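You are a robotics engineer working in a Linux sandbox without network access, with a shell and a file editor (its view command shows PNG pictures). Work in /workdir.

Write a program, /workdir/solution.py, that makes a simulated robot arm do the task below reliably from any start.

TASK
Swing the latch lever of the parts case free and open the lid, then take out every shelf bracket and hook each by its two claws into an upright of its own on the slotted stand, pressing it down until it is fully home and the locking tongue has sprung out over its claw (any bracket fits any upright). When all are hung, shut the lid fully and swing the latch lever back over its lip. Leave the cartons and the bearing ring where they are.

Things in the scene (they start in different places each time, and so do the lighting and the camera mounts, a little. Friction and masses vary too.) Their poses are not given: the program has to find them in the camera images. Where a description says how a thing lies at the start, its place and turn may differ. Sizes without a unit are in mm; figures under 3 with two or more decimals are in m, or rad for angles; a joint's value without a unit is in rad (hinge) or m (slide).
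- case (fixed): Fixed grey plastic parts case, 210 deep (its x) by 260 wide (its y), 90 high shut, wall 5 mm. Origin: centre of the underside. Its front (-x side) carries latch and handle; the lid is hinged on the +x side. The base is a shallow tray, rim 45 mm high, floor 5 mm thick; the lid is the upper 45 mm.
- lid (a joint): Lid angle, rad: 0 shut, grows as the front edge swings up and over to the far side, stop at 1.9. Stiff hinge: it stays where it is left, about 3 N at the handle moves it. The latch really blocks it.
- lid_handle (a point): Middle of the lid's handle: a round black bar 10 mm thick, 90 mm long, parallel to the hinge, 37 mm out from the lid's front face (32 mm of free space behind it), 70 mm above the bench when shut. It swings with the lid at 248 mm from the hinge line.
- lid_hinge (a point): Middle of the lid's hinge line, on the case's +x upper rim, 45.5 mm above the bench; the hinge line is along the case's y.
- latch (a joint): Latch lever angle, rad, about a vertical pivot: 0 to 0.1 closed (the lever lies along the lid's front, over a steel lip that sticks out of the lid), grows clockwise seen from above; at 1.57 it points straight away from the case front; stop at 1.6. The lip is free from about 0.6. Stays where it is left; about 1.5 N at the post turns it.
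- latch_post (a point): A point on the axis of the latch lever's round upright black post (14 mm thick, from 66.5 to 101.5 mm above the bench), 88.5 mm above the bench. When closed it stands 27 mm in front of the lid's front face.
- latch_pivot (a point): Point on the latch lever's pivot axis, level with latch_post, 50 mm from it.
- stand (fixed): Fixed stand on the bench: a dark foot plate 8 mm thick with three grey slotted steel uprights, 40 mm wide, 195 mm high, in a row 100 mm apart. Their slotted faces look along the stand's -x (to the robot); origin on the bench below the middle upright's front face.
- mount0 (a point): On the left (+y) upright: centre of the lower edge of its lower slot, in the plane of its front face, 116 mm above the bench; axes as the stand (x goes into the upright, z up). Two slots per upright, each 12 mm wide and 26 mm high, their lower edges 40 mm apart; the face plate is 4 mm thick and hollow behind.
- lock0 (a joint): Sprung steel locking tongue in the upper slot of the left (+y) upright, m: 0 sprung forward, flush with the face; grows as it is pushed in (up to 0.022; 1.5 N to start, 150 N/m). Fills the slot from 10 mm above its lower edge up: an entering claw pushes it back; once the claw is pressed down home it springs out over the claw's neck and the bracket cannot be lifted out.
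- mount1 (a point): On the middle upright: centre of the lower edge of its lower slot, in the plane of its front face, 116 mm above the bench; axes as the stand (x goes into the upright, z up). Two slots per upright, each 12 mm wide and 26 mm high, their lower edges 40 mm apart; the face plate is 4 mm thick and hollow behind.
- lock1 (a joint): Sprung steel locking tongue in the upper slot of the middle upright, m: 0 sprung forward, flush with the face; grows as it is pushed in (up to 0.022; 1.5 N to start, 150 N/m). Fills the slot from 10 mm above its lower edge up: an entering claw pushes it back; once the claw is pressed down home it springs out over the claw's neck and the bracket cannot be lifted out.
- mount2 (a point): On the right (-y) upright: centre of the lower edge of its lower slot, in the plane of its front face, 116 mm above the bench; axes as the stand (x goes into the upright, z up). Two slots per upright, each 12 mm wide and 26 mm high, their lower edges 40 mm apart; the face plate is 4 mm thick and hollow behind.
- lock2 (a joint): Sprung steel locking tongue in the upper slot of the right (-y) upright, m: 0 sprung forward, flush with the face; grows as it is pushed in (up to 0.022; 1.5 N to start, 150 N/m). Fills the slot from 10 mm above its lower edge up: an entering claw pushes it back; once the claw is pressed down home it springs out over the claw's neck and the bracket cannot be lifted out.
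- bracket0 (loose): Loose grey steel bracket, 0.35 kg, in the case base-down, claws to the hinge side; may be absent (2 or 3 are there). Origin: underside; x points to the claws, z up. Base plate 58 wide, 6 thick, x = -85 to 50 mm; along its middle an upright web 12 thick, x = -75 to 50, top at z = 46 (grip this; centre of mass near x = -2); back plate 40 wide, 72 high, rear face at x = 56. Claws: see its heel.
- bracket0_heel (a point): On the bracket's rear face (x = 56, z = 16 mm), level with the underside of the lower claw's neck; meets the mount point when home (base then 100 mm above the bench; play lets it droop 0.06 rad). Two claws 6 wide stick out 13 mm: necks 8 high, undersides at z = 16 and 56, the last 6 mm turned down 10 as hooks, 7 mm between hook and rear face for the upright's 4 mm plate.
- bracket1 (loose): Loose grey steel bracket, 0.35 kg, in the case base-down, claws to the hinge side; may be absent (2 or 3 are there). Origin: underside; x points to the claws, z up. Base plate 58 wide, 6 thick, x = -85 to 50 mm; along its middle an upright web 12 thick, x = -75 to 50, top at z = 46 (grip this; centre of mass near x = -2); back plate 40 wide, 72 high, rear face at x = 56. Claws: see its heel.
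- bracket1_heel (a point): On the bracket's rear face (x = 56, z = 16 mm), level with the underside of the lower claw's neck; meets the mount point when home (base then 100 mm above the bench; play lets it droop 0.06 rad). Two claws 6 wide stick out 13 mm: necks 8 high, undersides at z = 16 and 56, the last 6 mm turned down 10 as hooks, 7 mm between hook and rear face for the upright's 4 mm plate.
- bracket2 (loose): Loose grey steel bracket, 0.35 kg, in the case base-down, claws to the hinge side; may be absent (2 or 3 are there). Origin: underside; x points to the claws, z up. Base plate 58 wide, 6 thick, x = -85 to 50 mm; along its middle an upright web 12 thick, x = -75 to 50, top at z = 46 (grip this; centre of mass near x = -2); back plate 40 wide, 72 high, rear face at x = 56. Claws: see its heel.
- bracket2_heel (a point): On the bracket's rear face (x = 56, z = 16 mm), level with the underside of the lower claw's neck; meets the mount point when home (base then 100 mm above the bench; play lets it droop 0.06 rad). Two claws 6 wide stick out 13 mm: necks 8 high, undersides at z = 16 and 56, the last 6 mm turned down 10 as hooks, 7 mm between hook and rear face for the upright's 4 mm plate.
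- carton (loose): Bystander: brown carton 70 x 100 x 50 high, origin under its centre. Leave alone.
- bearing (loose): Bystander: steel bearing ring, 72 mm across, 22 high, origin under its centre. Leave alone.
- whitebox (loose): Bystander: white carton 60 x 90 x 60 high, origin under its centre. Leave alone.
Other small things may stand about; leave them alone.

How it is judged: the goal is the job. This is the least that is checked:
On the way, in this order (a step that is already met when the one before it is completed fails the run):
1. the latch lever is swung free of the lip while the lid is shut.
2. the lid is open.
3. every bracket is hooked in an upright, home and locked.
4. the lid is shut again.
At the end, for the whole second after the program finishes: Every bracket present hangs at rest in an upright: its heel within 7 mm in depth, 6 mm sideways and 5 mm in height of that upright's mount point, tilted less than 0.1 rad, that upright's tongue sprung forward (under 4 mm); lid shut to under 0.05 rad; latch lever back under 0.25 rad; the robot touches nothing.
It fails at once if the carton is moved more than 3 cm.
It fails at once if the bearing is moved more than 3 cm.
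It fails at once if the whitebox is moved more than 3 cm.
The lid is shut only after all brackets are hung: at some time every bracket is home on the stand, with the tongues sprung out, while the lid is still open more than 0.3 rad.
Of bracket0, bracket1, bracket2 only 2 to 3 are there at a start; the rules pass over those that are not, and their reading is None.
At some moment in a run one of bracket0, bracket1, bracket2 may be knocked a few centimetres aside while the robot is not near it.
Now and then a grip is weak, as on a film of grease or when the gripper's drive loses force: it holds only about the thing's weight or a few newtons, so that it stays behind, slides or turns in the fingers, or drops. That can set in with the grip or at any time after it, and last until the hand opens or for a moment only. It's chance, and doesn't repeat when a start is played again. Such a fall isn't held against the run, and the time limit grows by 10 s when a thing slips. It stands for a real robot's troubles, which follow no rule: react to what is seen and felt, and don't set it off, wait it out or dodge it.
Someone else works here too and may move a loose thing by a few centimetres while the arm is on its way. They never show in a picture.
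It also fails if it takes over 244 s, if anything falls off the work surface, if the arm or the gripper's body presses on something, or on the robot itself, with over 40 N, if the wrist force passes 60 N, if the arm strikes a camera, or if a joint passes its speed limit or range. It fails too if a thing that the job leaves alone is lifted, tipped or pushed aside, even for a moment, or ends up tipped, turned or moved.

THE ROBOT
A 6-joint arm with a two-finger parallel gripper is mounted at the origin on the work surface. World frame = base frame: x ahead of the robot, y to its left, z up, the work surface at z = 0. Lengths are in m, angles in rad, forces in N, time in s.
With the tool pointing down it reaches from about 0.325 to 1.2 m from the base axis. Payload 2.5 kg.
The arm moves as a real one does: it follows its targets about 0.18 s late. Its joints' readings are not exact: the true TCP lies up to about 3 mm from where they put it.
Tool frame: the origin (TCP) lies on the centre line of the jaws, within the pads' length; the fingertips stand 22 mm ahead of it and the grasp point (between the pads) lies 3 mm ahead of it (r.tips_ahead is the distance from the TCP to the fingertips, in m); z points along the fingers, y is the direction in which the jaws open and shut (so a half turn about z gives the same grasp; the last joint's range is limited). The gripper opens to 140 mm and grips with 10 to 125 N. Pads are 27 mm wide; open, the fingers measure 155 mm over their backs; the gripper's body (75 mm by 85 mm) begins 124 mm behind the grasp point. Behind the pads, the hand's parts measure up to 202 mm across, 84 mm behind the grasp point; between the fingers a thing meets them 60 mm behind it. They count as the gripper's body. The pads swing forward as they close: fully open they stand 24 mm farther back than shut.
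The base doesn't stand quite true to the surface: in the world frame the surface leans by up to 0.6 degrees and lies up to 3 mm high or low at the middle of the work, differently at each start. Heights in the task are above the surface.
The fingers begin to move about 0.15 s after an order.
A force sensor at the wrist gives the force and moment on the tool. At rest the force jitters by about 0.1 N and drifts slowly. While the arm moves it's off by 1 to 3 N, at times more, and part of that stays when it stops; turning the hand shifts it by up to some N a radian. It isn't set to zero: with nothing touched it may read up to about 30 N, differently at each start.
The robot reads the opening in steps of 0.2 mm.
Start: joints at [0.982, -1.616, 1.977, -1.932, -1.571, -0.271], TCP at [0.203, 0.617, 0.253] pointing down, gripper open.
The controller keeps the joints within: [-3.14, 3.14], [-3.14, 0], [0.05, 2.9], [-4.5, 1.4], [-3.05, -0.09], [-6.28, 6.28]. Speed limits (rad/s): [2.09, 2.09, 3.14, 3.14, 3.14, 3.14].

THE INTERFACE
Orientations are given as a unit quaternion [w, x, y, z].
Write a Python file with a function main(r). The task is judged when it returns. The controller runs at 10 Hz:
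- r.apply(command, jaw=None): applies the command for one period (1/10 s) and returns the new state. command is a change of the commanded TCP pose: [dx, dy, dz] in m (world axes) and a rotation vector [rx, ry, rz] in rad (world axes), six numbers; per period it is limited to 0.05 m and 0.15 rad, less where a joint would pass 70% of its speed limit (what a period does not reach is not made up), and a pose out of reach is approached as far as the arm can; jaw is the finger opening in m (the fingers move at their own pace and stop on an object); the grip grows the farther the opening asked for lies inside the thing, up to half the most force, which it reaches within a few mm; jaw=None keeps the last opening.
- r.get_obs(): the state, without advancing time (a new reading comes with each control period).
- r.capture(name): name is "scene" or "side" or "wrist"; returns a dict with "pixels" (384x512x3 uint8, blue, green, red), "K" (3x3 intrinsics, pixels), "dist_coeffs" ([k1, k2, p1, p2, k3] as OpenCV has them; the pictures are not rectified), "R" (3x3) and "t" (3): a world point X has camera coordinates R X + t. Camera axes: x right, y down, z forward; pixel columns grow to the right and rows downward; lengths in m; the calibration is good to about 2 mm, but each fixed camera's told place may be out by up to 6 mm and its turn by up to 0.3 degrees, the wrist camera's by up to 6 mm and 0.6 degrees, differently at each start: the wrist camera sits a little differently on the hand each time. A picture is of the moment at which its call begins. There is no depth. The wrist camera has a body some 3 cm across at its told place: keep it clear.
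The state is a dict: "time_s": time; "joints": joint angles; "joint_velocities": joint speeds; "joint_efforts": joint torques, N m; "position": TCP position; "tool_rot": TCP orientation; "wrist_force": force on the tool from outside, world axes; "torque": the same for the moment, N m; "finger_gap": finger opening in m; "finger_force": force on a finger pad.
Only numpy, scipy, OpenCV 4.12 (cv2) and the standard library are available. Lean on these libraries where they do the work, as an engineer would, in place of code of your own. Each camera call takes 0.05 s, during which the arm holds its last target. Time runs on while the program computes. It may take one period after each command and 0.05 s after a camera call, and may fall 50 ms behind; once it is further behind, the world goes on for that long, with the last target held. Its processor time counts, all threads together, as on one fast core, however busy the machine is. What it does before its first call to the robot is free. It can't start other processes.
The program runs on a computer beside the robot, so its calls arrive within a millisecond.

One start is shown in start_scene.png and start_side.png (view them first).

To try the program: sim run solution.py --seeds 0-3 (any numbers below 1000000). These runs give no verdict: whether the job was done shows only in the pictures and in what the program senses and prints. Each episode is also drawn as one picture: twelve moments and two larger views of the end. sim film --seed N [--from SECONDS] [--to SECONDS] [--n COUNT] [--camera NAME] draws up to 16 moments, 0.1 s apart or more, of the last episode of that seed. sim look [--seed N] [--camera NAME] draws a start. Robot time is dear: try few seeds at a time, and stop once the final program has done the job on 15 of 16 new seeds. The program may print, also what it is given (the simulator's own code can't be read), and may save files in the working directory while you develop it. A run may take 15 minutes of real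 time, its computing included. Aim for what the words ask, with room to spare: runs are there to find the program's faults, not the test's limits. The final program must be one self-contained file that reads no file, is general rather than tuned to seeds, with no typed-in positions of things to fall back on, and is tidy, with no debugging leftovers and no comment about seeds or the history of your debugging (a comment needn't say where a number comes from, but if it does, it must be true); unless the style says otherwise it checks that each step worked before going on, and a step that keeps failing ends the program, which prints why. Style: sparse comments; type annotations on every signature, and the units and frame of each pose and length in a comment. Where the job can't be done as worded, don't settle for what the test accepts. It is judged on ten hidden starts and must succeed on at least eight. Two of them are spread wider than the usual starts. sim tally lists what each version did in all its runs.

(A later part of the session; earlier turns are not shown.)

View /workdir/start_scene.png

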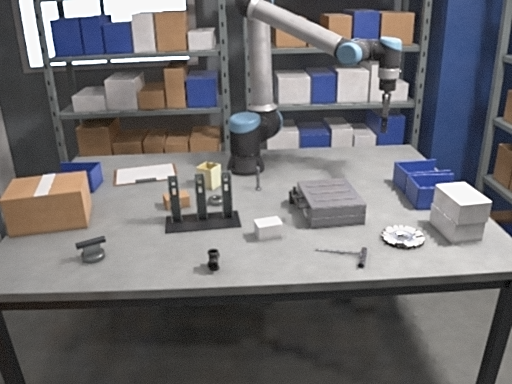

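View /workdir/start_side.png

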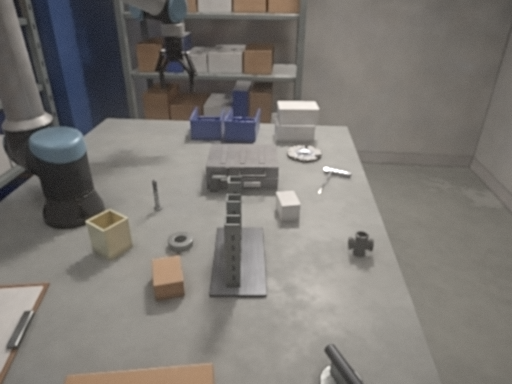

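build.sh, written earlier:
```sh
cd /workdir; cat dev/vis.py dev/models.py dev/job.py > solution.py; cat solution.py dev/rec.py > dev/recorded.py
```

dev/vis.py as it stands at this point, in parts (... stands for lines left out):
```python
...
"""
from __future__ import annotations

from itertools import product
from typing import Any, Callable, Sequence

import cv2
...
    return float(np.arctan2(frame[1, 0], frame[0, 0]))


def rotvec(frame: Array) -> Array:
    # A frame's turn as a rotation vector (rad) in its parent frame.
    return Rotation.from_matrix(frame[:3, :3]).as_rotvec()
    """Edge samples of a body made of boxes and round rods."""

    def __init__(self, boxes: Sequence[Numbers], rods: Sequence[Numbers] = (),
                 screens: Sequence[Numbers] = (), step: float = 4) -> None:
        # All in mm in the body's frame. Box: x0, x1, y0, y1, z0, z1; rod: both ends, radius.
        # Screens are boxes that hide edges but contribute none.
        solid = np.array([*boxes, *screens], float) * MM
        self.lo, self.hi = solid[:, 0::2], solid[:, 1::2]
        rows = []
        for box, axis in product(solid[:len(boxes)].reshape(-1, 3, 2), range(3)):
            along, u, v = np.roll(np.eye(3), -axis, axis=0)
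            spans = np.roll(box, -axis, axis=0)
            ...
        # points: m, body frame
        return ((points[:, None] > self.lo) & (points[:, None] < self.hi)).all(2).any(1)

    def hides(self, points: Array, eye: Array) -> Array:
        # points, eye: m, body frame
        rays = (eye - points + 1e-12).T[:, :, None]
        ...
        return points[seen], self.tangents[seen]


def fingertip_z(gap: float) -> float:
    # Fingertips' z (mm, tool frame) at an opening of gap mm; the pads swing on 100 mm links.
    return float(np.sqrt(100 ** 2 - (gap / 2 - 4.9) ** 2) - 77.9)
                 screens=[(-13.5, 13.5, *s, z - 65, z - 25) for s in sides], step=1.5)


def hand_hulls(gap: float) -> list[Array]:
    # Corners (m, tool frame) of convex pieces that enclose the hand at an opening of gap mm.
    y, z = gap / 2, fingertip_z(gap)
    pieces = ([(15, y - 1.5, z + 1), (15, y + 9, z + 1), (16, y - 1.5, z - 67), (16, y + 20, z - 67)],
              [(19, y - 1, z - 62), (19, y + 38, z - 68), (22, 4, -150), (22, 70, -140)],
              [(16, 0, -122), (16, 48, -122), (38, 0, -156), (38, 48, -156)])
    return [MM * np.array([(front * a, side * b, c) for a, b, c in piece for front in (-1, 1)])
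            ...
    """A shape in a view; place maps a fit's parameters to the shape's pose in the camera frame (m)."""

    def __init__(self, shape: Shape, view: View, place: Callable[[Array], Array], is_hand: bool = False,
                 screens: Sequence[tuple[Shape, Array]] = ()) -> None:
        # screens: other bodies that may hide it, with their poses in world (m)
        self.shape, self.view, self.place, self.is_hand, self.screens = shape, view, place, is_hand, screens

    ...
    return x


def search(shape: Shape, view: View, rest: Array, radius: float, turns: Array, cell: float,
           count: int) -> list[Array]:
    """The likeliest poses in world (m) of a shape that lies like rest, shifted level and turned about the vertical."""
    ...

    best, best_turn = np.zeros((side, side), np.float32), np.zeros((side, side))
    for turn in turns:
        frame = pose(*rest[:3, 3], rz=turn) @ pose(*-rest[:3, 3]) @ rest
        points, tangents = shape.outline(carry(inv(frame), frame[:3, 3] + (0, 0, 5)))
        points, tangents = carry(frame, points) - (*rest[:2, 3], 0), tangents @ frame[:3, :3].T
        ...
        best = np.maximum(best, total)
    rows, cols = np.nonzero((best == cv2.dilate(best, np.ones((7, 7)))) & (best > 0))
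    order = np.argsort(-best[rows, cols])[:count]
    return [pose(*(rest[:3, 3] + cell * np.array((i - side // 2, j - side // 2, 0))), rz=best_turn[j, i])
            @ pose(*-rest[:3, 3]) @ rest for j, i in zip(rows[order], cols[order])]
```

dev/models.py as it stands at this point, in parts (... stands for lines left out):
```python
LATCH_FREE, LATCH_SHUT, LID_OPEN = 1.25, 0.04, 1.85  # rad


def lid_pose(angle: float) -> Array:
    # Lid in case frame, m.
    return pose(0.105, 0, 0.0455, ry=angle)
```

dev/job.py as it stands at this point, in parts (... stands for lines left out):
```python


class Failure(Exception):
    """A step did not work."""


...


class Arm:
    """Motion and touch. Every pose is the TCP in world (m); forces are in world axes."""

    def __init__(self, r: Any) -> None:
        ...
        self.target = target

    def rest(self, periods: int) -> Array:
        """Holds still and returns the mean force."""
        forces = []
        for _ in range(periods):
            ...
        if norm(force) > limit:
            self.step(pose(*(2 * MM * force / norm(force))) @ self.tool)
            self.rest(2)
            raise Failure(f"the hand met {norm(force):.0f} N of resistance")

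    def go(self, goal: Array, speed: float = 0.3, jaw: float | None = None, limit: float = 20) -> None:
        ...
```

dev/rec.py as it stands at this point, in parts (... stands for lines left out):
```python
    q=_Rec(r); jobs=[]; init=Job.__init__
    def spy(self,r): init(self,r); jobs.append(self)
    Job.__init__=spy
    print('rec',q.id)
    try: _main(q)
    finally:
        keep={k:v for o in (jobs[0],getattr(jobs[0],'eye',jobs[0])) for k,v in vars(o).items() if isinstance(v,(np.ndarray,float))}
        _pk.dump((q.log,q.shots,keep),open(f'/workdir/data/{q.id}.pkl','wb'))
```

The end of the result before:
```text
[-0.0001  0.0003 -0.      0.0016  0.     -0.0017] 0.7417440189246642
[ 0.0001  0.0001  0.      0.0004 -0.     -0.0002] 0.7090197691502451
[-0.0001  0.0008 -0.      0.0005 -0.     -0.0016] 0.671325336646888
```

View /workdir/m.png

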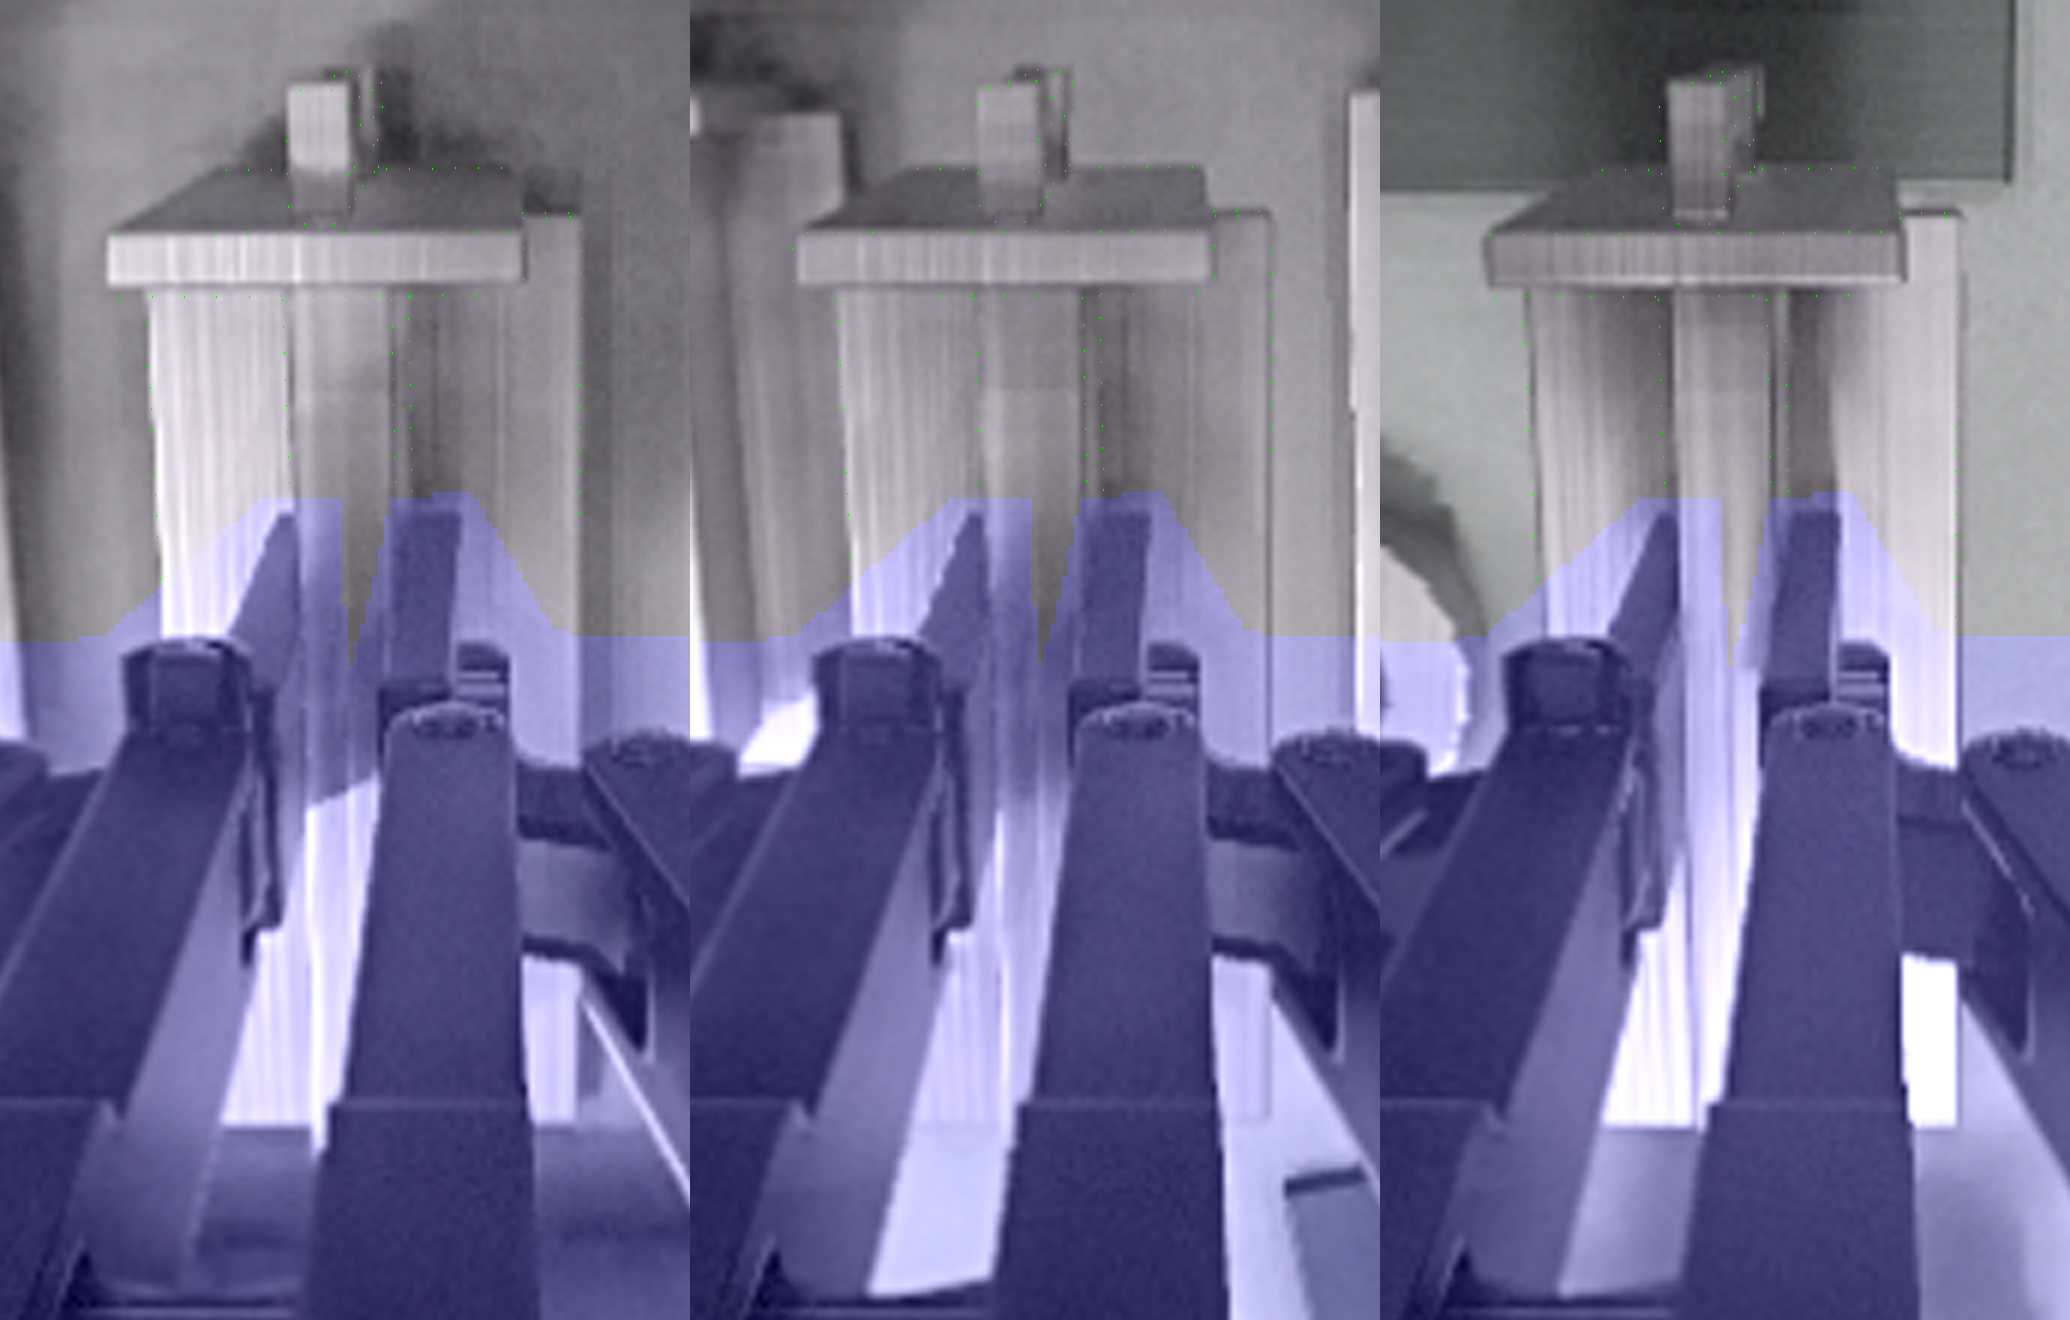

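```bash
cd /workdir; python3 - <<'E'
s=open('dev/vis.py').read()
s=s.replace("""screens: Sequence[Numbers] = (), step: float = 4) -> None:""","""screens: Sequence[Numbers] = (), step: float = 4, axes: Sequence[int] = (0, 1, 2)) -> None:""")
s=s.replace("# Screens are boxes that hide edges but contribute none.","# Screens are boxes that only hide edges. Box edges are kept if they run along one of the axes.")
s=s.replace("reshape(-1, 3, 2), range(3))","reshape(-1, 3, 2), axes)")
s=s.replace('''    def hides(self''','''    def distance(self, points: Array) -> float:
        # Least distance (m) from the points (m, body frame).
        return float(norm(points[:, None] - np.clip(points[:, None], self.lo, self.hi), axis=2).min())

    def hides(self''')
s=s.replace("[(15, y - 1.5, z + 1), (15, y + 9, z + 1), (16, y - 1.5, z - 67), (16, y + 20, z - 67)]","[(15, y - 0.5, z + 1), (15, y + 8.5, z + 1), (16, y - 0.5, z - 67), (16, y + 18, z - 67)]")
s=s.replace("[(19, y - 1, z - 62), (19, y + 38, z - 68), (22, 4, -150), (22, 70, -140)]","[(19, y + 1, z - 62), (19, y + 38, z - 68), (20, 7, -150), (20, 70, -145)]")
s=s.replace('''def hand_hulls(gap''','''def fill(corners: Array) -> Array:
    # Points (m) spread between the corners (m) of a convex piece, in the same frame.
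    return np.unique(np.concatenate([np.linspace(a, b, 7) for a, b in combinations(corners, 2)]).round(4), axis=0)


def hand_hulls(gap''').replace("import product","import combinations, product")
s=s.replace('''def rotvec(''','''def turned(frame: Array, angle: float) -> Array:
    # A pose (m, world) turned on the spot about the vertical.
    return pose(*frame[:3, 3], rz=angle) @ pose(*-frame[:3, 3]) @ frame


def raised(frame: Array, z: float) -> Array:
    # A pose (m, world) lifted to at least the height z (m, world).
    return pose(z=max(z - frame[2, 3], 0)) @ frame


def apart(a: Array, b: Array) -> float:
    # Distance (m) between two poses in one frame.
    return float(norm(a[:3, 3] - b[:3, 3]))


def rotvec(''')
s=s.replace("frame = pose(*rest[:3, 3], rz=turn) @ pose(*-rest[:3, 3]) @ rest","frame = turned(rest, turn)")
a=s.index("    return [pose(*(rest[:3, 3] + cell")
s=s[:a]+"""    return [pose(cell * (i - side // 2), cell * (j - side // 2)) @ turned(rest, best_turn[j, i])
            for j, i in zip(rows[order], cols[order])]
"""
s=s.replace('''def fingertip_z(''','''Body = tuple[Shape, Array]  # a shape and its pose in world, m


def fingertip_z(''').replace("screens: Sequence[tuple[Shape, Array]] = ()","screens: Sequence[Body] = ()").replace("# screens: other bodies that may hide it, with their poses in world (m)","# screens: other bodies that may hide it")
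open('dev/vis.py','w').write(s)

s=open('dev/models.py').read()
a=s.index("BRACKET = ");b=s.index("def lid_pose")
s=s[:a]+'''BRACKET_BOXES = [(-85, 50, -29, 29, 0, 6), (-75, 50, -6, 6, 6, 46), (50, 56, -20, 20, 0, 72),
                 *(box for z in (16, 56) for box in ((56, 69, -3, 3, z, z + 8), (63, 69, -3, 3, z - 10, z)))]
BRACKET = Shape(BRACKET_BOXES, step=3)
BRACKET_ENDS = Shape(BRACKET_BOXES, step=1.5, axes=(1,))  # crosswise edges: the steel's grain cannot mimic them
BRACKET_CLOUD = BRACKET.points[::4]  # m, bracket frame
HANDLE_BLOCK = Shape([(-252, -210, -85, 15, 19, 30)], step=50)

MOUNTS_Y = (-0.1, 0.0, 0.1)  # m, stand frame
HEEL = (0.056, 0.0, 0.016)  # m, bracket frame
HANDLE = np.array((-0.247, -0.035, 0.0245))  # m, lid frame
DOWN = pose(rx=np.pi)  # TCP pointing down, in a level frame
POST_GRIP = pose(0, -0.05, 0.098) @ DOWN  # TCP in lever frame, m
WEB_GRIP = pose(-0.002, 0, 0.034) @ DOWN  # TCP in bracket frame, m
NARROW, WIDE = 0.032, 0.14  # jaw openings, m
LATCH_FREE, LATCH_SHUT, LID_OPEN = 1.2, 0.03, 1.85  # rad
TRIES = 4

# How far a fit may move a guess: shifts (m) and turns (rad) in the body's frame.
LYING = (0.01, 0.01, 0.002, 0.005, 0.005, 0.05)
FIXED = (0.003, 0.003, 0.001, 0.002, 0.002, 0.003)
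LOOSE = (0.01, 0.01, 0.01, 0.1, 0.1, 0.1)
GRIPPED = (0.004, 1e-5, 0.003, 1e-4, 0.03, 0.005)


'''+s[b:]
open('dev/models.py','w').write(s)
E
cat > dev/job.py <<'E'


class Failure(Exception):
    """A step did not work."""


def blend(start: Array, end: Array, share: float) -> Array:
    # The pose (m) a share of the way between two poses in one frame.
    out = start + share * (end - start)
    out[:3, :3] = Rotation.from_rotvec(share * rotvec(end @ inv(start))).as_matrix() @ start[:3, :3]
    return out


class Arm:
    """Motion and touch. Every pose is the TCP in world (m); forces are in world axes."""

    def __init__(self, r: Any) -> None:
        self.r = r
        self.state = r.get_obs()
        self.target = self.tool
        self.zero = self.state["wrist_force"]
        self.loaded = False

    @property
    def tool(self) -> Array:
        tool = pose(*self.state["position"])
        tool[:3, :3] = Rotation.from_quat(self.state["tool_rot"], scalar_first=True).as_matrix()
        return tool

    @property
    def force(self) -> Array:
        return self.state["wrist_force"] - self.zero

    @property
    def gap(self) -> float:
        return float(self.state["finger_gap"])  # m

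    def step(self, target: Array, jaw: float | None = None) -> None:
        # jaw: m
        self.state = self.r.apply(np.r_[target[:3, 3] - self.target[:3, 3], rotvec(target @ inv(self.target))], jaw)
        self.target = target
        if self.loaded and self.gap < 2.5 * MM:
            self.loaded = False
            raise Failure("the bracket is no longer between the fingers")

    def rest(self, periods: int) -> Array:
        """Holds still and returns the mean force."""
        forces = []
        for _ in range(periods):
            self.step(self.target)
            forces.append(self.force)
        return np.mean(forces, axis=0)

    def tare(self) -> None:
        self.zero = self.zero + self.rest(2)

    def jaws(self, opening: float) -> None:
        # opening: m
        self.loaded = False
        self.step(self.target, opening)
        self.rest(1)
        for _ in range(10):
            before = self.gap
            self.rest(1)
            if abs(self.gap - before) < 0.3 * MM:
                break

    def follow(self, way: Sequence[Array], speed: float = 0.3, jaw: float | None = None, limit: float = 20,
               give: float = 0) -> None:
        """Runs through the poses; a force over limit stops it."""
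        # speed: m/s; jaw: m; give: sideways yield, m per N and period
        way = [self.target, *way]
        times = np.cumsum([0] + [max(apart(a, b) / speed, norm(rotvec(b @ inv(a))) / 1.1, 1e-6)
                                 for a, b in zip(way, way[1:])])
        count = int(np.ceil(times[-1] / 0.1))
        clock = np.cumsum(np.convolve(np.ones(count), np.ones(min(count + 1, 4))))
        shift = np.zeros(3)
        for at in np.interp(clock / clock[-1] * times[-1], times, range(len(way))):
            leg = min(int(at), len(way) - 2)
            along = (way[leg + 1] - way[leg])[:3, 3]
            shift += give * (self.force - along * (self.force @ along) / (along @ along + 1e-12))
            self.step(pose(*shift) @ blend(way[leg], way[leg + 1], at - leg), jaw)
            self._guard(limit)
        for waited in range(10):
            self.rest(1)
            self._guard(limit)
            if waited and np.abs(self.state["joint_velocities"]).max() < 0.008:
                break
        if apart(self.tool, self.target) > 4 * MM or norm(rotvec(self.tool @ inv(self.target))) > 0.02:
            self.target = self.tool  # the controller drops what it cannot reach

    def _guard(self, limit: float) -> None:
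        force = self.force
        if norm(force) > limit:
            self.step(pose(*(3 * MM * force / norm(force))) @ self.tool)
            self.rest(4)
            raise Failure(f"the hand met {norm(force):.0f} N of resistance")

    def go(self, goal: Array, speed: float = 0.3, jaw: float | None = None, limit: float = 20) -> None:
        # speed: m/s; jaw: m
        self.follow([goal], speed, jaw, limit)

    def press(self, direction: Array, travel: float, force: float, speed: float = 0.007) -> bool:
        """Creeps on until it meets force, yielding sideways, then eases off; tells whether it did meet it."""
        # direction: unit vector, world; travel: m; speed: m/s
        count = max(int(np.ceil(travel / (0.1 * speed))), 1)
        for stride in [travel / count] * count + [0, 0]:
            side = self.force - direction * (self.force @ direction)
            side *= 3e-5 * max(1 - 6 / max(norm(side), 1), 0)
            self.step(pose(*(stride * direction + side)) @ self.target)
            if -self.force @ direction > force:
                lead = (self.target - self.tool)[:3, 3] @ direction
                self.step(pose(*(-lead * direction)) @ self.target)
                self.rest(2)
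                return True
        return False


class Scene:
    """What the wrist camera has shown. Every pose is in world (m)."""

    def __init__(self, r: Any, arm: Arm) -> None:
        self.r, self.arm = r, arm
        self.mount_error = pose()  # true camera in told camera, m
        self.case = self.stand = pose()
        self.lid = self.latch = 0.0
        self.hung: list[int] = []
        self.overviews: list[View] = []
        camera = (inv(arm.tool) @ self.look().camera)[:3, 3]
        blocks = (camera + np.array(list(product((-0.02, 0.02), repeat=3))),
                  np.array(list(product((-0.04, 0.04), (-0.045, 0.045), (-0.15, -0.3)))))
        self.hand = np.concatenate([fill(piece) for piece in (*hand_hulls(NARROW / MM), *blocks)])  # m, tool frame

    def look(self) -> View:
        return View(self.r.capture("wrist"), self.arm.tool, self.arm.gap, self.mount_error)

    def bodies(self) -> list[Body]:
        lid = self.case @ lid_pose(self.lid)
        return [(STAND, self.stand), *((BRACKET, self.stand @ seat(mount)) for mount in self.hung),
                (TRAY, self.case), (LID, lid), (HANDLE_BLOCK, lid), (LEVER, self.case @ lever_pose(self.latch))]

    def clearance(self, tools: Sequence[Array], held: Array | None = None, stand_only: bool = False) -> float:
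        # Least room (m) round the hand at the TCP poses; held: bracket in tool frame (m).
        cloud = self.hand if held is None else np.r_[self.hand, carry(held, BRACKET_CLOUD)]
        points = np.concatenate([carry(tool, cloud) for tool in tools])
        points = points[points[:, 2] < max(0.35, points[:, 2].min() + MM)]
        bodies = self.bodies()[:1 + len(self.hung) if stand_only else None]
        return min(shape.distance(carry(inv(where), points)) for shape, where in bodies)

    def spot(self, name: str, shape: Shape, turns: Array) -> tuple[Array, View]:
        """Rough pose of a fixture, and the overview that shows it best."""
        found = [(*refine(shape, [view], guess, LYING), view) for view in self.overviews
                 for guess in search(shape, view, pose(*view.camera[:2, 3]), 0.3, turns, 0.004, 4)]
        score, where, view = max(found, key=lambda item: item[0])
        if score < 0.4:
            raise Failure(f"the {name} is not to be seen on the bench")
        return where, view

    def calibrate_on_fingers(self) -> Array:
        """Returns the camera's mounting error as shift (m) and turns (rad) in the told camera frame."""
        error = fit(finger_parts(self.overviews), MOUNTING, (12, 10, 8, 6, 4, 2))
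        self.mount_error = pose(*error)
        for view in self.overviews:
            view.correct(self.mount_error)
        return error

    def calibrate(self, error: Array, case_views: Sequence[View], stand_views: Sequence[View]) -> None:
        """Fits the camera's mounting error, the bench's lean, the case and the stand together."""
        def on_bench(guess: Array, x: Array, k: int) -> Array:
            return pose(*(guess[:2, 3] + x[k:k + 2]), x[k + 2], *x[6:8]) @ pose(rz=heading(guess) + x[k + 3])

        case, stand = ([Part(shape, view, lambda x, v=view, g=guess, k=k: inv(v.told @ pose(*x[:6])) @ on_bench(g, x, k))
                        for view in views]
                       for shape, views, guess, k in ((SHUT_CASE, case_views, self.case, 8),
                                                      (STAND, stand_views, self.stand, 12)))
        x = fit(finger_parts(case_views) + case + stand, MOUNTING + (0.007, 0.007) + 2 * (0.01, 0.01, 0.004, 0.05),
                (6, 6, 4, 4, 3, 2, 1.5, 1.5), np.r_[error, np.zeros(10)])
        if min(support(case, x), support(stand, x)) < 0.45:
            raise Failure("the close views do not confirm where the case and the stand are")
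        self.mount_error = pose(*x[:6])
        self.case, self.stand = on_bench(self.case, x, 8), on_bench(self.stand, x, 12)

    def _joint_angle(self, name: str, shape: Shape, joint: Callable[[float], Array], angles: Array) -> float:
        # joint: angle -> shape in case frame (m)
        view = self.look()
        case = inv(view.camera) @ self.case
        parts = [Part(shape, view, lambda x: case @ joint(x[0]))]
        best = max(angles, key=lambda angle: support(parts, np.array([angle]), 60))
        x = fit(parts, (1,), (2, 1.5), np.array([best]))
        if support(parts, x) < 0.35:
            raise Failure(f"the {name} is not to be seen")
        return float(x[0])

    def read_latch(self) -> float:
        self.latch = self._joint_angle("latch", LEVER, lever_pose, np.arange(0, 1.61, 0.03))
        return self.latch

    def read_lid(self) -> float:
        self.lid = self._joint_angle("lid", LID, lid_pose, np.arange(0, 1.91, 0.0125))
        return self.lid

    def brackets_in_case(self) -> list[Array]:
        """The brackets that stand in the tray, the clearest first."""
        view = self.look()
        guesses = search(BRACKET, view, self.case @ pose(z=0.005), 0.12, np.arange(-0.9, 0.9, 0.03), 0.002, 10)
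        found: list[Array] = []
        for score, bracket in sorted((self.bracket([view], guess, LYING) for guess in guesses), key=lambda f: -f[0]):
            if score > SEEN and all(abs((inv(other) @ bracket)[1, 3]) > 0.05 for other in found):
                found.append(bracket)
        return found

    def bracket(self, views: Sequence[View], guess: Array, spread: Numbers,
                reaches: Numbers = (4, 3, 2, 1.5)) -> tuple[float, Array]:
        """How clearly (0 to 1) a bracket shows near guess, and its pose."""
        # reaches: pixels
        score, bracket = refine(BRACKET, views, guess, spread, reaches, self.bodies())
        return min(score, refine(BRACKET_ENDS, views, bracket, spread, (), self.bodies())[0]), bracket

    def track(self, bracket: Array) -> Array:
        """Finds a resting bracket again, which may have been shifted."""
        view = self.look()
        guesses = [bracket, *search(BRACKET, view, bracket, 0.06, np.arange(-0.48, 0.5, 0.03), 0.002, 3)]
        score, bracket = max((self.bracket([view], guess, LYING) for guess in guesses), key=lambda f: f[0])
        if score < SEEN - 0.1:
            raise Failure("the bracket is not where it was")
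        return bracket

    def stray(self, views: Sequence[View], near: Array, others: Sequence[Array]) -> tuple[float, Array]:
        """Score and pose of the best match for a bracket that lies anyhow round near and is none of the others."""
        best = (0.0, near)
        for z, roll, pitch in RESTS:
            rest = pose(*near[:2, 3], self.case[2, 3] + z, roll, pitch)
            for guess in search(BRACKET, views[0], rest, 0.17, np.arange(-np.pi, np.pi, 0.06), 0.003, 4):
                if all(apart(guess, other) > 0.03 for other in others):
                    found = self.bracket(views, guess, LOOSE, (8, 6, 4, 3, 2, 1.5))
                    if found[0] > best[0] and all(apart(found[1], other) > 0.03 for other in others):
                        best = found
            if best[0] > SEEN + 0.1:
                break
        return best

    def hanging(self, mount: int) -> Array | None:
        """Pose of the bracket that hangs on an upright, if one does."""
        view = self.look()
        guesses = [self.stand @ seat(mount, up=up) @ pose(*HEEL, ry=-0.05) @ inv(pose(*HEEL)) for up in (0, 0.01)]
        score, bracket = max((self.bracket([view], guess, HANGING) for guess in guesses), key=lambda f: f[0])
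        return bracket if score > SEEN - 0.1 and norm(self.heel(bracket, mount)[:2]) < 6 * MM else None

    def heel(self, bracket: Array, mount: int) -> Array:
        # A bracket's heel from the mount point; m, stand axes.
        return carry(inv(self.stand @ seat(mount)) @ bracket, HEEL) - HEEL

    def free_places(self, footprint: Array, turns: Numbers, near: Array) -> list[Array]:
        """Level poses where the footprint (m, own frame) lies on bare bench, roomy and near ones first."""
        cell, origin = 0.004, np.array((0.1, -0.8))  # m, world
        room = np.zeros((400, 250), np.float32)
        for view in self.overviews:
            colour = cv2.blur(view.pixels, (5, 5))
            bare = (norm(view.gradient, axis=2) < 0.05) & (np.ptp(colour, axis=2) < 35) & (view.clear > 0)
            warp = view.K @ inv(view.camera)[:3] @ [[cell, 0, origin[0]], [0, cell, origin[1]], [0, 0, 0], [0, 0, 1]]
            bare = cv2.warpPerspective(cv2.erode(bare.astype(np.uint8), np.ones((3, 3))), warp, room.shape[::-1],
                                       flags=cv2.INTER_NEAREST | cv2.WARP_INVERSE_MAP)
            room = np.maximum(room, cell * cv2.distanceTransform(bare, cv2.DIST_L2, 3))
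        rated = []
        for x, y, turn in product(np.arange(0.38, 0.8, 0.02), np.arange(-0.55, 0.55, 0.02), turns):
            place = pose(x, y, self.stand[2, 3], rz=turn)
            col, row = ((carry(place, footprint)[:, :2] - origin) / cell).astype(int).T
            margin = room[row, col].min()
            if margin > 0.015:
                rated.append((apart(place, near) - 15 * min(margin, 0.05), place))
        return [place for _, place in sorted(rated, key=lambda item: item[0])]


class Job:
    """The steps of the job. Every pose is in world (m) unless a comment says otherwise."""

    def __init__(self, r: Any) -> None:
        self.arm = Arm(r)
        self.scene = Scene(r, self.arm)
        self.held = inv(WEB_GRIP)  # bracket in tool frame, m
        self.picked_at = pose()  # TCP

    def run(self) -> None:
        self.retry("finding the case and the stand", self.survey)
        self.retry("freeing the latch", lambda: self.turn_latch(LATCH_FREE))
        self.retry("opening the lid", lambda: self.swing_lid(LID_OPEN))
        self.hang_all()
        self.retry("shutting the lid", lambda: self.swing_lid(0))
        self.retry("closing the latch", lambda: self.turn_latch(LATCH_SHUT))
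        print(f"Done: {len(self.scene.hung)} brackets hung and locked, "
              f"lid at {self.scene.lid:.3f} rad, latch at {self.scene.latch:.3f} rad.")

    def report(self, what: str, failure: Failure) -> None:
        print(f"At {self.arm.state['time_s']:.0f} s, {what}: {failure}.")

    def retry(self, what: str, step: Callable[[], None]) -> None:
        for _ in range(TRIES):
            try:
                return step()
            except Failure as failure:
                self.report(what, failure)
                self.let_go()
        raise Failure(f"{what} failed {TRIES} times")

    def let_go(self) -> None:
        self.arm.jaws(NARROW)
        self.arm.go(self.arm.target @ pose(z=-0.06), 0.15)

    def travel(self, goal: Array, jaw: float | None = None, detours: Sequence[Sequence[Array]] = ((),)) -> None:
        """Takes the TCP to goal by the lowest route that clears the fixtures."""
        # jaw: m; detours: lists of TCP poses to go by
        start = self.arm.target
        held = self.held if self.arm.loaded else None
        swing = heading(goal) - heading(start)
        if abs(swing) > 3:  # never wind the last joint on through the back
            detours = [[turned(start, swing / 2), *detour] for detour in detours]
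        floor = max(start[2, 3], goal[2, 3])
        for z, detour in product((0, floor, max(floor, 0.27), max(floor, 0.38)), detours):
            way = [raised(tool, z) for tool in (start, *detour, goal)]
            passed = [blend(a, b, share) for a, b in zip(way, way[1:])
                      for share in np.linspace(0, 1, 4 + int(apart(a, b) / 0.03))[1:]]
            if self.scene.clearance(passed, held) > 0.012:
                break
        self.arm.follow([*way, goal], jaw=None if self.arm.loaded else NARROW)
        if jaw is not None:
            self.arm.jaws(jaw)

    def survey(self) -> None:
        arm, scene = self.arm, self.scene

        def look_from(where: Array) -> View:
            arm.go(where @ DOWN, 0.35, WIDE)
            return scene.look()

        scene.overviews = [look_from(pose(0.5, y, 0.42)) for y in (0.25, -0.2)]
        error = scene.calibrate_on_fingers()
        scene.case, case_view = scene.spot("case", SHUT_CASE, np.arange(-np.pi, np.pi, 0.04))
        scene.stand, stand_view = scene.spot("stand", STAND, np.arange(-1.2, 1.2, 0.04))
        stand_views = [stand_view, look_from(scene.stand @ pose(-0.11, 0, 0.25))]
        case_views = [case_view, look_from(scene.case @ pose(-0.1, 0.06, 0.23, rz=-np.pi / 2)),
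                      look_from(scene.case @ pose(-0.19, 0.03, 0.23))]
        scene.calibrate(error, case_views, stand_views)
        scene.read_latch()

    def roomiest(self, ways: Iterable[list[Array]]) -> list[Array]:
        """The first list of TCP poses that keeps well off the stand, else the one that keeps off best."""
        rated = []
        for way in ways:
            ends = [tool @ pose(z=-0.06) for tool in (way[0], way[-1])]
            rated.append((self.scene.clearance([*way[::6], *ends], stand_only=True), way))
            if rated[-1][0] > 0.015:
                break
        room, way = max(rated, key=lambda item: item[0])
        if room < 0.002:
            raise Failure("the stand leaves no room for the hand")
        return way

    def drag(self, name: str, way: Sequence[Array], thickness: float, speed: float) -> None:
        """Pinches a round bar at the first TCP pose and leads it through the others."""
        # thickness: m; speed: m/s
        arm = self.arm
        self.travel(way[0] @ pose(z=-0.06))
        arm.tare()
        arm.go(way[0], 0.06, limit=10)
        arm.jaws(thickness - MM)
        if arm.state["finger_force"] < 0.3 and arm.gap < thickness - 0.8 * MM:
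            raise Failure(f"the fingers missed the {name}")
        arm.follow(way[1:], speed, limit=30, give=3e-5)

    def turn_latch(self, goal: float) -> None:
        arm, scene = self.arm, self.scene
        way = self.roomiest([scene.case @ lever_pose(angle) @ POST_GRIP @ pose(rz=twist)
                             for angle in np.linspace(scene.latch, goal, 19)] for twist in (0, -0.4, 0.4))
        try:
            self.drag("latch post", way, 0.014, 0.035)
        finally:
            self.let_go()
            self.travel(arm.target @ pose(x=-0.03))
            scene.read_latch()
        if abs(scene.latch - goal) > (0.2 if goal == LATCH_FREE else 0.07):
            raise Failure(f"the latch stands at {scene.latch:.2f} rad")

    def swing_lid(self, goal: float) -> None:
        arm, scene = self.arm, self.scene
        # Grips: shift along the bar (m, lid frame), lean along the bar and lean over the lid (rad).
        grips = [(side * shift, -side * lean, over) for shift, lean, over in
                 ((0, 0, 0), (0.018, 0, 0), (0.015, 0.2, 0), (0.015, 0.2, 0.12), (0.015, 0.45, 0.12)) for side in (1, -1)]
        way = self.roomiest([scene.case @ pose(*carry(lid_pose(angle), HANDLE + (0, shift, 0)), lean, over)
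                             @ pose(rz=-np.pi / 2) @ DOWN for angle in np.linspace(scene.lid, max(goal, 0.02), 43)]
                            for shift, lean, over in grips[1:])
        try:
            self.drag("handle", way, 0.01, 0.08)
            if goal == 0:
                arm.press(-scene.case[:3, 2], 0.02, 9)
        finally:
            self.let_go()
            scene.read_lid()
        if abs(scene.lid - goal) > (0.1 if goal else 0.03):
            raise Failure(f"the lid stands at {scene.lid:.2f} rad")

    def hang_all(self) -> None:
        scene = self.scene
        # The upright farthest from the case comes first, so that no bracket is carried past a hung one.
        mounts = sorted(range(3), key=lambda mount: -apart(scene.stand @ seat(mount), scene.case))
        expected = 2
        for mount in mounts:
            self.travel(scene.case @ pose(-0.06, 0, 0.17) @ DOWN, 0.1)
            brackets = scene.brackets_in_case()
            expected = max(expected, len(scene.hung) + len(brackets))
            if len(scene.hung) == expected:
                return
            self.hang(brackets[0] if brackets else self.find_stray(scene.case, []), mount, brackets[1:])
            scene.hung.append(mount)

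    def hang(self, bracket: Array, mount: int, others: Sequence[Array]) -> None:
        scene = self.scene
        for _ in range(TRIES + 2):
            try:
                if bracket[2, 2] < 0.7:
                    bracket = self.find_stray(self.roll_upright(bracket), others)
                    continue
                if norm(scene.heel(bracket, mount)) < 0.02:
                    self.grip(bracket, WEB_GRIP)
                else:
                    self.pick(bracket, WEB_GRIP)
                    self.check_grip(scene.look())
                    self.insert(mount)
                self.press_home(mount)
                self.let_go()
                hung = scene.hanging(mount)
                if hung is None or abs(scene.heel(hung, mount)[2]) > 5 * MM or hung[2, 2] < np.cos(0.1):
                    raise Failure("the bracket does not hang as it should")
                return
            except Failure as failure:
                self.report("hanging a bracket", failure)
                bracket = self.recover(mount, others)
        raise Failure(f"hanging a bracket failed {TRIES + 2} times")

    def grip(self, bracket: Array, grip: Array) -> None:
        # grip: TCP in bracket frame, m
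        arm = self.arm
        self.travel(bracket @ grip @ pose(z=-0.075))
        for _ in range(TRIES):
            bracket = self.scene.track(bracket)
            hover = bracket @ grip @ pose(z=-0.042)
            if apart(hover, arm.target) < 4 * MM:
                break
            if norm((inv(hover) @ arm.target)[:2, 3]) > 8 * MM:
                hover = hover @ pose(z=-0.033)
                arm.go(raised(arm.target, hover[2, 3]), 0.1)
            arm.go(hover, 0.1)
        else:
            raise Failure("the bracket does not keep still")
        arm.tare()
        arm.go(bracket @ grip, 0.05, limit=10)
        arm.jaws(0.013)
        arm.jaws(0.0105)
        arm.jaws(0)
        self.held, self.picked_at, arm.loaded = inv(grip), arm.target, True

    def pick(self, bracket: Array, grip: Array) -> None:
        # grip: TCP in bracket frame, m
        arm = self.arm
        self.grip(bracket, grip)
        arm.go(pose(z=0.01) @ arm.target, 0.05, limit=30)
        if arm.rest(1)[2] > -1.5:
            raise Failure("the bracket's weight did not come up with the hand")
        self.check_grip(self.scene.look())
        arm.go(raised(arm.target, self.scene.case[2, 3] + 0.155), 0.15)

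    def check_grip(self, view: View) -> None:
        expected = view.tool @ self.held
        score, bracket = refine(BRACKET_ENDS, [view], expected, GRIPPED, (5, 3, 2, 1.5))
        slip = inv(expected) @ bracket
        if score < 0.4 or norm(carry(slip, HEEL) - HEEL) > 3.5 * MM or norm(rotvec(slip)) > 0.035:
            raise Failure("the bracket has slipped in the fingers")
        if self.arm.state["finger_force"] < 20:
            raise Failure("the grip has gone weak")

    def insert(self, mount: int) -> None:
        """Carries the held bracket to an upright and pushes its claws through the slots."""
        arm, scene = self.arm, self.scene
        front = scene.stand @ seat(mount, 0.04, ENTRY) @ inv(self.held)
        self.travel(front, detours=[[], *([scene.stand @ pose(-0.16, y, 0.12) @ WEB_GRIP] for y in (0.2, -0.2))])
        arm.go(scene.stand @ seat(mount, 0.024, ENTRY) @ inv(self.held), 0.1)
        view = scene.look()
        self.check_grip(view)
        score, stand = refine(STAND, [view], scene.stand, FIXED, (5, 4, 3, 2, 1.5), [(BRACKET, view.tool @ self.held)])
        if score > 0.4:
            scene.stand = stand
        inward = scene.stand[:3, 0]
        for side, up in MM * np.array(((0, 0), (0, 4), (0, -4), (3, 0), (-3, 0))):  # stand axes
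            arm.go(scene.stand @ seat(mount, 0.017, ENTRY + up) @ pose(y=side) @ inv(self.held), 0.05)
            arm.tare()
            stopped = arm.press(inward, 0.022, 9)
            self.check_grip(scene.look())
            if not stopped:
                raise Failure("the bracket did not meet the upright")
            if scene.heel(arm.tool @ self.held, mount)[0] > -4 * MM:
                arm.go(pose(*(-MM * inward)) @ arm.target)
                return
            self.withdraw(mount, 0.017)
        raise Failure("the claws do not enter the slots")

    def withdraw(self, mount: int, out: float) -> bool:
        """Pulls the heel back to out (m) from the upright's face; tells whether it came free."""
        travel = out + self.scene.heel(self.arm.target @ self.held, mount)[0]
        return travel <= 0 or not self.arm.press(-self.scene.stand[:3, 0], travel, 10, 0.01)

    def press_home(self, mount: int) -> None:
        """Presses the bracket down, then tugs: only the sprung tongue keeps it from lifting."""
        arm, up = self.arm, self.scene.stand[:3, 2]
        if not arm.press(-up, 0.028, 14) or self.scene.heel(arm.tool @ self.held, mount)[2] > 6 * MM:
            raise Failure("the bracket did not go down home")
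        locked = arm.press(up, 0.007, 6)
        arm.press(-up, 0.016, 6)
        if not locked:
            raise Failure("the tongue did not hold against a tug")

    def recover(self, mount: int, others: Sequence[Array]) -> Array:
        """Frees the hand after a mishap and returns the bracket's pose."""
        arm, scene = self.arm, self.scene
        try:
            if arm.loaded:
                heel = scene.heel(arm.tool @ self.held, mount)
                hooked = norm(heel[:2]) < 6 * MM and heel[2] < 6 * MM
                if not hooked and (norm(heel) > 0.035 or self.withdraw(mount, 0.035)):
                    self.set_down()
        except Failure as failure:
            self.report("setting a bracket down", failure)
        near = arm.tool
        self.let_go()
        hung = scene.hanging(mount) if apart(near, scene.stand @ seat(mount)) < 0.08 else None
        return self.find_stray(near, others) if hung is None else hung

    def set_down(self) -> None:
        """Lowers the held bracket back to where it was if that is below, else onto bare bench."""
        arm = self.arm
        goal = self.picked_at
        if norm((arm.target - goal)[:2, 3]) > 0.03:
            goal = self.free_place(pose(), -0.03, 0.03, np.arange(-1.5, 1.6, 0.5))
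            self.travel(raised(goal, 0.155))
        arm.go(pose(z=np.clip(arm.target[2, 3] - goal[2, 3], 0, 0.03)) @ goal, 0.15, limit=12)
        arm.tare()
        arm.press(np.array((0, 0, -1.0)), arm.target[2, 3] - goal[2, 3] + 0.004, 6, 0.01)

    def free_place(self, attitude: Array, right: float, left: float, turns: Numbers) -> Array:
        """TCP pose that puts the held bracket on bare bench."""
        # attitude: bracket in a level frame on the bench (m); right, left: y (m) to keep clear in that frame
        footprint = np.array(list(product(np.linspace(-0.085, 0.07, 7), np.linspace(right, left, 7), [0])))
        for place in self.scene.free_places(footprint, turns, self.arm.tool)[:300]:
            tool = place @ attitude @ inv(self.held)
            if self.scene.clearance([pose(z=z) @ tool for z in (0, 0.05, 0.1)], self.held) > 0.02:
                return tool
        raise Failure("there is no free place on the bench")

    def roll_upright(self, bracket: Array) -> Array:
        """Takes a bracket that lies on its side by its base plate and tips it onto its base; returns about where."""
        arm, side = self.arm, np.sign(bracket[2, 1])
        self.pick(bracket, pose(-0.002, side * 0.033, 0.003, rx=side * np.pi / 2))
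        tipped = pose(0, -side * 0.029, 0, rx=side * 0.75) @ pose(y=side * 0.029)  # past its balance; level frame
        goal = self.free_place(tipped, -side * 0.04, side * 0.1, (-0.5, 0, 0.5))
        self.travel(raised(goal, 0.17))
        arm.go(pose(z=0.015) @ goal, 0.12)
        arm.tare()
        arm.press(np.array((0, 0, -1.0)), 0.022, 4, 0.01)
        self.let_go()
        arm.go(raised(arm.target, 0.2))
        return goal

    def find_stray(self, near: Array, others: Sequence[Array]) -> Array:
        scene = self.scene
        others = [*others, *(scene.stand @ seat(mount) for mount in scene.hung)]
        for turn in (0, np.pi / 2):
            views = []
            for y in (0.03, -0.07):
                self.travel(pose(*near[:2, 3], 0.24, rz=turn) @ pose(-0.07, y) @ DOWN, WIDE)
                views.append(scene.look())
            score, bracket = scene.stray(views, near, others)
            if score > SEEN:
                return bracket
        raise Failure("a bracket is lost")


def main(r: Any) -> None:
    cv2.setNumThreads(1)
    try:
        Job(r).run()
    except Failure as failure:
        print(f"Stopped: {failure}.")
E
python3 - <<'E'
s=open('/workdir/dev/vis.py').read()
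s=s.replace("Callable, Sequence","Callable, Iterable, Sequence")
s=s.replace('''def search(''','''def refine(shape: Shape, views: Sequence[View], guess: Array, spread: Numbers, reaches: Numbers = (4, 3, 2, 1.5),
           screens: Sequence[Body] = ()) -> tuple[float, Array]:
    """Edge support and fitted pose of a shape near guess."""
    # guess and result: shape in world (m); reaches: pixels
    parts = [Part(shape, view, lambda x, start=inv(view.camera) @ guess: start @ pose(*x), screens=screens)
             for view in views]
    x = fit(parts, spread, reaches)
    return support(parts, x, len(views) * len(shape.points) // 8), guess @ pose(*x)


def finger_parts(views: Sequence[View]) -> list[Part]:
    # The first six parameters are the camera's mounting error (m, rad; told camera frame).
    return [Part(finger_pads(view.gap / MM), view, lambda x, v=view: inv(v.told @ pose(*x[:6])) @ v.tool, True)
            for view in views]


def search(''')
open('/workdir/dev/vis.py','w').write(s)
s=open('/workdir/dev/models.py').read()
s=s.replace("TRIES = 4\n","""ENTRY = 0.014  # height above home at which the claws pass the slots, m
SEEN = 0.55  # edge support that counts as a bracket
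TRIES = 4
""").replace("GRIPPED = (0.004, 1e-5, 0.003, 1e-4, 0.03, 0.005)\n","""GRIPPED = (0.004, 1e-5, 0.003, 1e-4, 0.03, 0.005)
HANGING = (0.003, 0.003, 0.003, 0.02, 0.02, 0.03)
MOUNTING = (0.004, 0.004, 0.004, 0.007, 0.007, 0.007)

# How a fallen bracket may lie: height of its origin above the bench (m), roll and pitch (rad).
RESTS = ((0.003, 0, 0), (0.03, 1.71, 0), (0.03, -1.71, 0), (0.025, 0, 0.3), (0.025, 0, -0.3), (0.02, 0.55, 0),
         (0.02, -0.55, 0), (0.05, 0, 0), *((0.045, roll, pitch) for roll in (1.5, -1.5) for pitch in (0.3, -0.3)))
""")
open('/workdir/dev/models.py','w').write(s)
s=open('/workdir/dev/rec.py').read()
s=s.replace("'eye'","'scene'").replace("    print('rec',q.id)\n","""    print('rec',q.id)
    notes=[]; G=globals()
    def note(*a): notes.append(' '.join(str(x) for x in (f"{q.o['time_s']:.1f}",len(q.shots)-1,*a)))
    rf=G['refine']
    def refine2(shape,views,guess,spread,*a,**k):
        s,T=rf(shape,views,guess,spread,*a,**k); d=inv(guess)@T
        if spread is GRIPPED: note('grip',round(s,2),(carry(d,HEEL)-HEEL)*1e3,rotvec(d)[1].round(3),round(q.o['finger_force']))
        elif spread is FIXED: note('stand',round(s,2),d[:3,3]*1e3)
        elif shape in (STAND,SHUT_CASE): note('spot',shape is STAND,round(s,2))
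        return s,T
    G['refine']=refine2
    def wrap(cls,name,f):
        g=getattr(cls,name)
        def h(self,*a,**k):
            out=g(self,*a,**k); note(name,*f(self,a,out)); return out
        setattr(cls,name,h)
    wrap(Scene,'bracket',lambda s,a,o:(round(o[0],2),o[1][:3,3],Rotation.from_matrix(o[1][:3,:3]).as_euler('xyz')))
    wrap(Scene,'brackets_in_case',lambda s,a,o:[(inv(s.case)@b)[:3,3] for b in o])
    wrap(Scene,'track',lambda s,a,o:[(inv(a[0])@o)[:3,3]*1e3])
    wrap(Scene,'hanging',lambda s,a,o:[None] if o is None else (s.heel(o,a[0])*1e3,rotvec(inv(s.stand)@o)))
    wrap(Scene,'_joint_angle',lambda s,a,o:(a[0],round(o,3)))
    wrap(Scene,'calibrate',lambda s,a,o:(s.case[:3,3],heading(s.case),s.stand[:3,3],heading(s.stand),s.case[:2,2]))
    wrap(Job,'roomiest',lambda s,a,o:(o[0][:3,2],s.scene.clearance(o[::6],stand_only=True)))
    wrap(Arm,'press',lambda s,a,o:(a[0].round(1),o,min((jobs[0].scene.heel(s.tool@jobs[0].held,m) for m in range(3)),key=norm)*1e3,s.force))
    if 'inject' in G: G['inject'](q,jobs)
""").replace("        keep=","        open(f'/workdir/data/{q.id}.txt','w').write('\\n'.join(notes)+'\\n')\n        keep=")
open('/workdir/dev/rec.py','w').write(s)
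E
sh dev/build.sh; sim run dev/recorded.py --seeds 4; grep -v ' bracket ' $(ls -t data/*.txt|head -1)
```

```text
seed 4: ran (130.76 s, 4.11 s of it while the program computed)
  peaks (forces smoothed over 0.04 s; joint_speed as a share of its limit): {'wrist_N': 34.79, 'joint_speed': 0.44}
  printed:
    rec 94ba
    Done: 3 brackets hung and locked, lid at 0.006 rad, latch at 0.041 rad.
seed 4 drawn, picture: /workdir/pics/film_5_4.png
1 run
4.3 2 spot False 0.65
4.3 2 spot False 0.5
4.3 2 spot False 0.43
4.3 2 spot False 0.41
4.3 2 spot False 0.33
4.3 2 spot False 0.26
4.3 2 spot False 0.27
4.3 2 spot False 0.33
4.3 2 spot True 0.52
4.3 2 spot True 0.42
4.3 2 spot True 0.49
4.3 2 spot True 0.3
4.3 2 spot True 0.84
4.3 2 spot True 0.52
4.3 2 spot True 0.45
4.3 2 spot True 0.47
11.7 5 calibrate [0.5664 0.2119 0.0014] 1.2592375649480347 [ 0.5606 -0.1153  0.0019] -0.14314763162111344 [0.0028 0.002 ]
11.7 6 _joint_angle latch 0.058
11.7 6 roomiest [-0.0028 -0.002  -1.    ] 0.07186240875317186
19.9 7 _joint_angle latch 1.199
19.9 7 roomiest [-0.0028 -0.002  -1.    ] 0.019088102093092158
31.4 8 _joint_angle lid 1.836
35.0 9 brackets_in_case [0.0069 0.0015 0.0033] [ 0.0169 -0.0778  0.0039] [0.0155 0.0796 0.0043]
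36.4 10 track [-0.7542 -0.3115 -0.142 ]
37.5 11 track [-0.2787 -0.194  -0.2561]
41.4 12 grip 0.59 [-0.3153  0.0098 -0.1457] 0.003 61
42.9 13 grip 0.63 [ 0.3483 -0.0076  0.5754] -0.006 61
45.9 14 grip 0.69 [ 0.5293 -0.0112  2.0979] -0.006 61
45.9 14 stand 0.83 [-0.1804  0.1097 -0.432 ]
49.8 14 press [ 1.  -0.1 -0. ] True [-0.9535  0.3284 13.2393] [-3.3314  0.5321 -0.5769]
49.8 15 grip 0.55 [-0.377  -0.004  -1.8162] 0.012 61
53.3 15 press [-0. -0. -1.] True [-1.3166 -0.2412 -2.7682] [-4.2687  1.5377 12.2858]
54.5 15 press [0. 0. 1.] True [-2.3264  0.463   0.5661] [-0.3649  0.1439 -3.778 ]
55.5 15 press [-0. -0. -1.] True [-1.3338 -0.0998 -2.3292] [ 0.4844 -0.1144  5.3659]
57.0 16 hanging [-0.2964  0.488  -3.4017] [-0.0175 -0.0363  0.0028]
59.6 17 brackets_in_case [ 0.017  -0.0777  0.004 ] [0.0157 0.0798 0.004 ]
61.2 18 track [-1.4395 -0.0169 -0.6003]
62.4 19 track [-0.2511 -0.1735 -0.5232]
66.3 20 grip 0.64 [-0.0319  0.024   0.6957] 0.0 61
67.8 21 grip 0.64 [0.423  0.0225 1.3271] -0.007 61
71.3 22 grip 0.71 [ 0.5649 -0.0147  1.2106] 0.0 61
71.3 22 stand 0.75 [-0.152  -0.5885  0.5836]
75.2 22 press [ 1.  -0.1 -0. ] True [-0.9643  0.2257 13.2875] [-3.2763  0.3766 -0.7387]
75.2 23 grip 0.63 [-0.3703  0.0236 -1.7081] 0.011 61
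78.8 23 press [-0. -0. -1.] True [-1.2302 -0.1716 -3.4188] [-4.7411  1.249  12.402 ]
80.0 23 press [0. 0. 1.] True [-2.3458  0.3132 -0.0461] [-0.428   0.1601 -3.9372]
81.0 23 press [-0. -0. -1.] True [-1.2572 -0.099  -2.9003] [ 0.8024 -0.2504  4.7616]
82.5 24 hanging [-0.3657  0.3261 -4.1296] [-0.0166 -0.0368  0.0014]
85.2 25 brackets_in_case [0.0157 0.0798 0.004 ]
86.9 26 track [-1.1436 -0.8177 -0.4198]
88.0 27 track [-0.4333 -0.1321 -0.5924]
91.8 28 grip 0.63 [-0.1422  0.0168  0.0304] 0.002 61
93.4 29 grip 0.63 [0.2817 0.0161 1.1976] -0.004 61
96.2 30 grip 0.69 [ 0.0982 -0.0635 -0.7833] 0.009 61
96.2 30 stand 0.7 [ 0.0343 -0.4198  0.1593]
100.2 30 press [ 1.  -0.1 -0. ] True [-0.9586  0.1423 13.2923] [-3.5192  0.7233 -0.5667]
100.2 31 grip 0.64 [-0.4371  0.0198 -2.3488] 0.014 61
103.7 31 press [-0. -0. -1.] True [-1.1295 -0.0793 -2.8628] [-2.3534  0.609   9.3891]
104.8 31 press [0. 0. 1.] True [-2.4071  0.1828  0.4123] [-0.562   0.395  -4.5323]
105.8 31 press [-0. -0. -1.] True [-1.249  -0.0472 -2.4547] [ 0.964  -0.1534  4.2705]
107.3 32 hanging [-1.1666 -0.0889 -4.0888] [ 0.0181 -0.0519  0.006 ]
107.3 32 roomiest [ 0.1504 -0.1745 -0.9731] 0.019796798994786903
119.5 32 press [-0. -0. -1.] True [ 12.8537  72.1164 -51.0337] [-4.1575 -5.3853  5.0755]
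121.2 33 _joint_angle lid 0.006
121.2 33 roomiest [-0.0028 -0.002  -1.    ] 0.006290626361121527
129.4 34 _joint_angle latch 0.041
```

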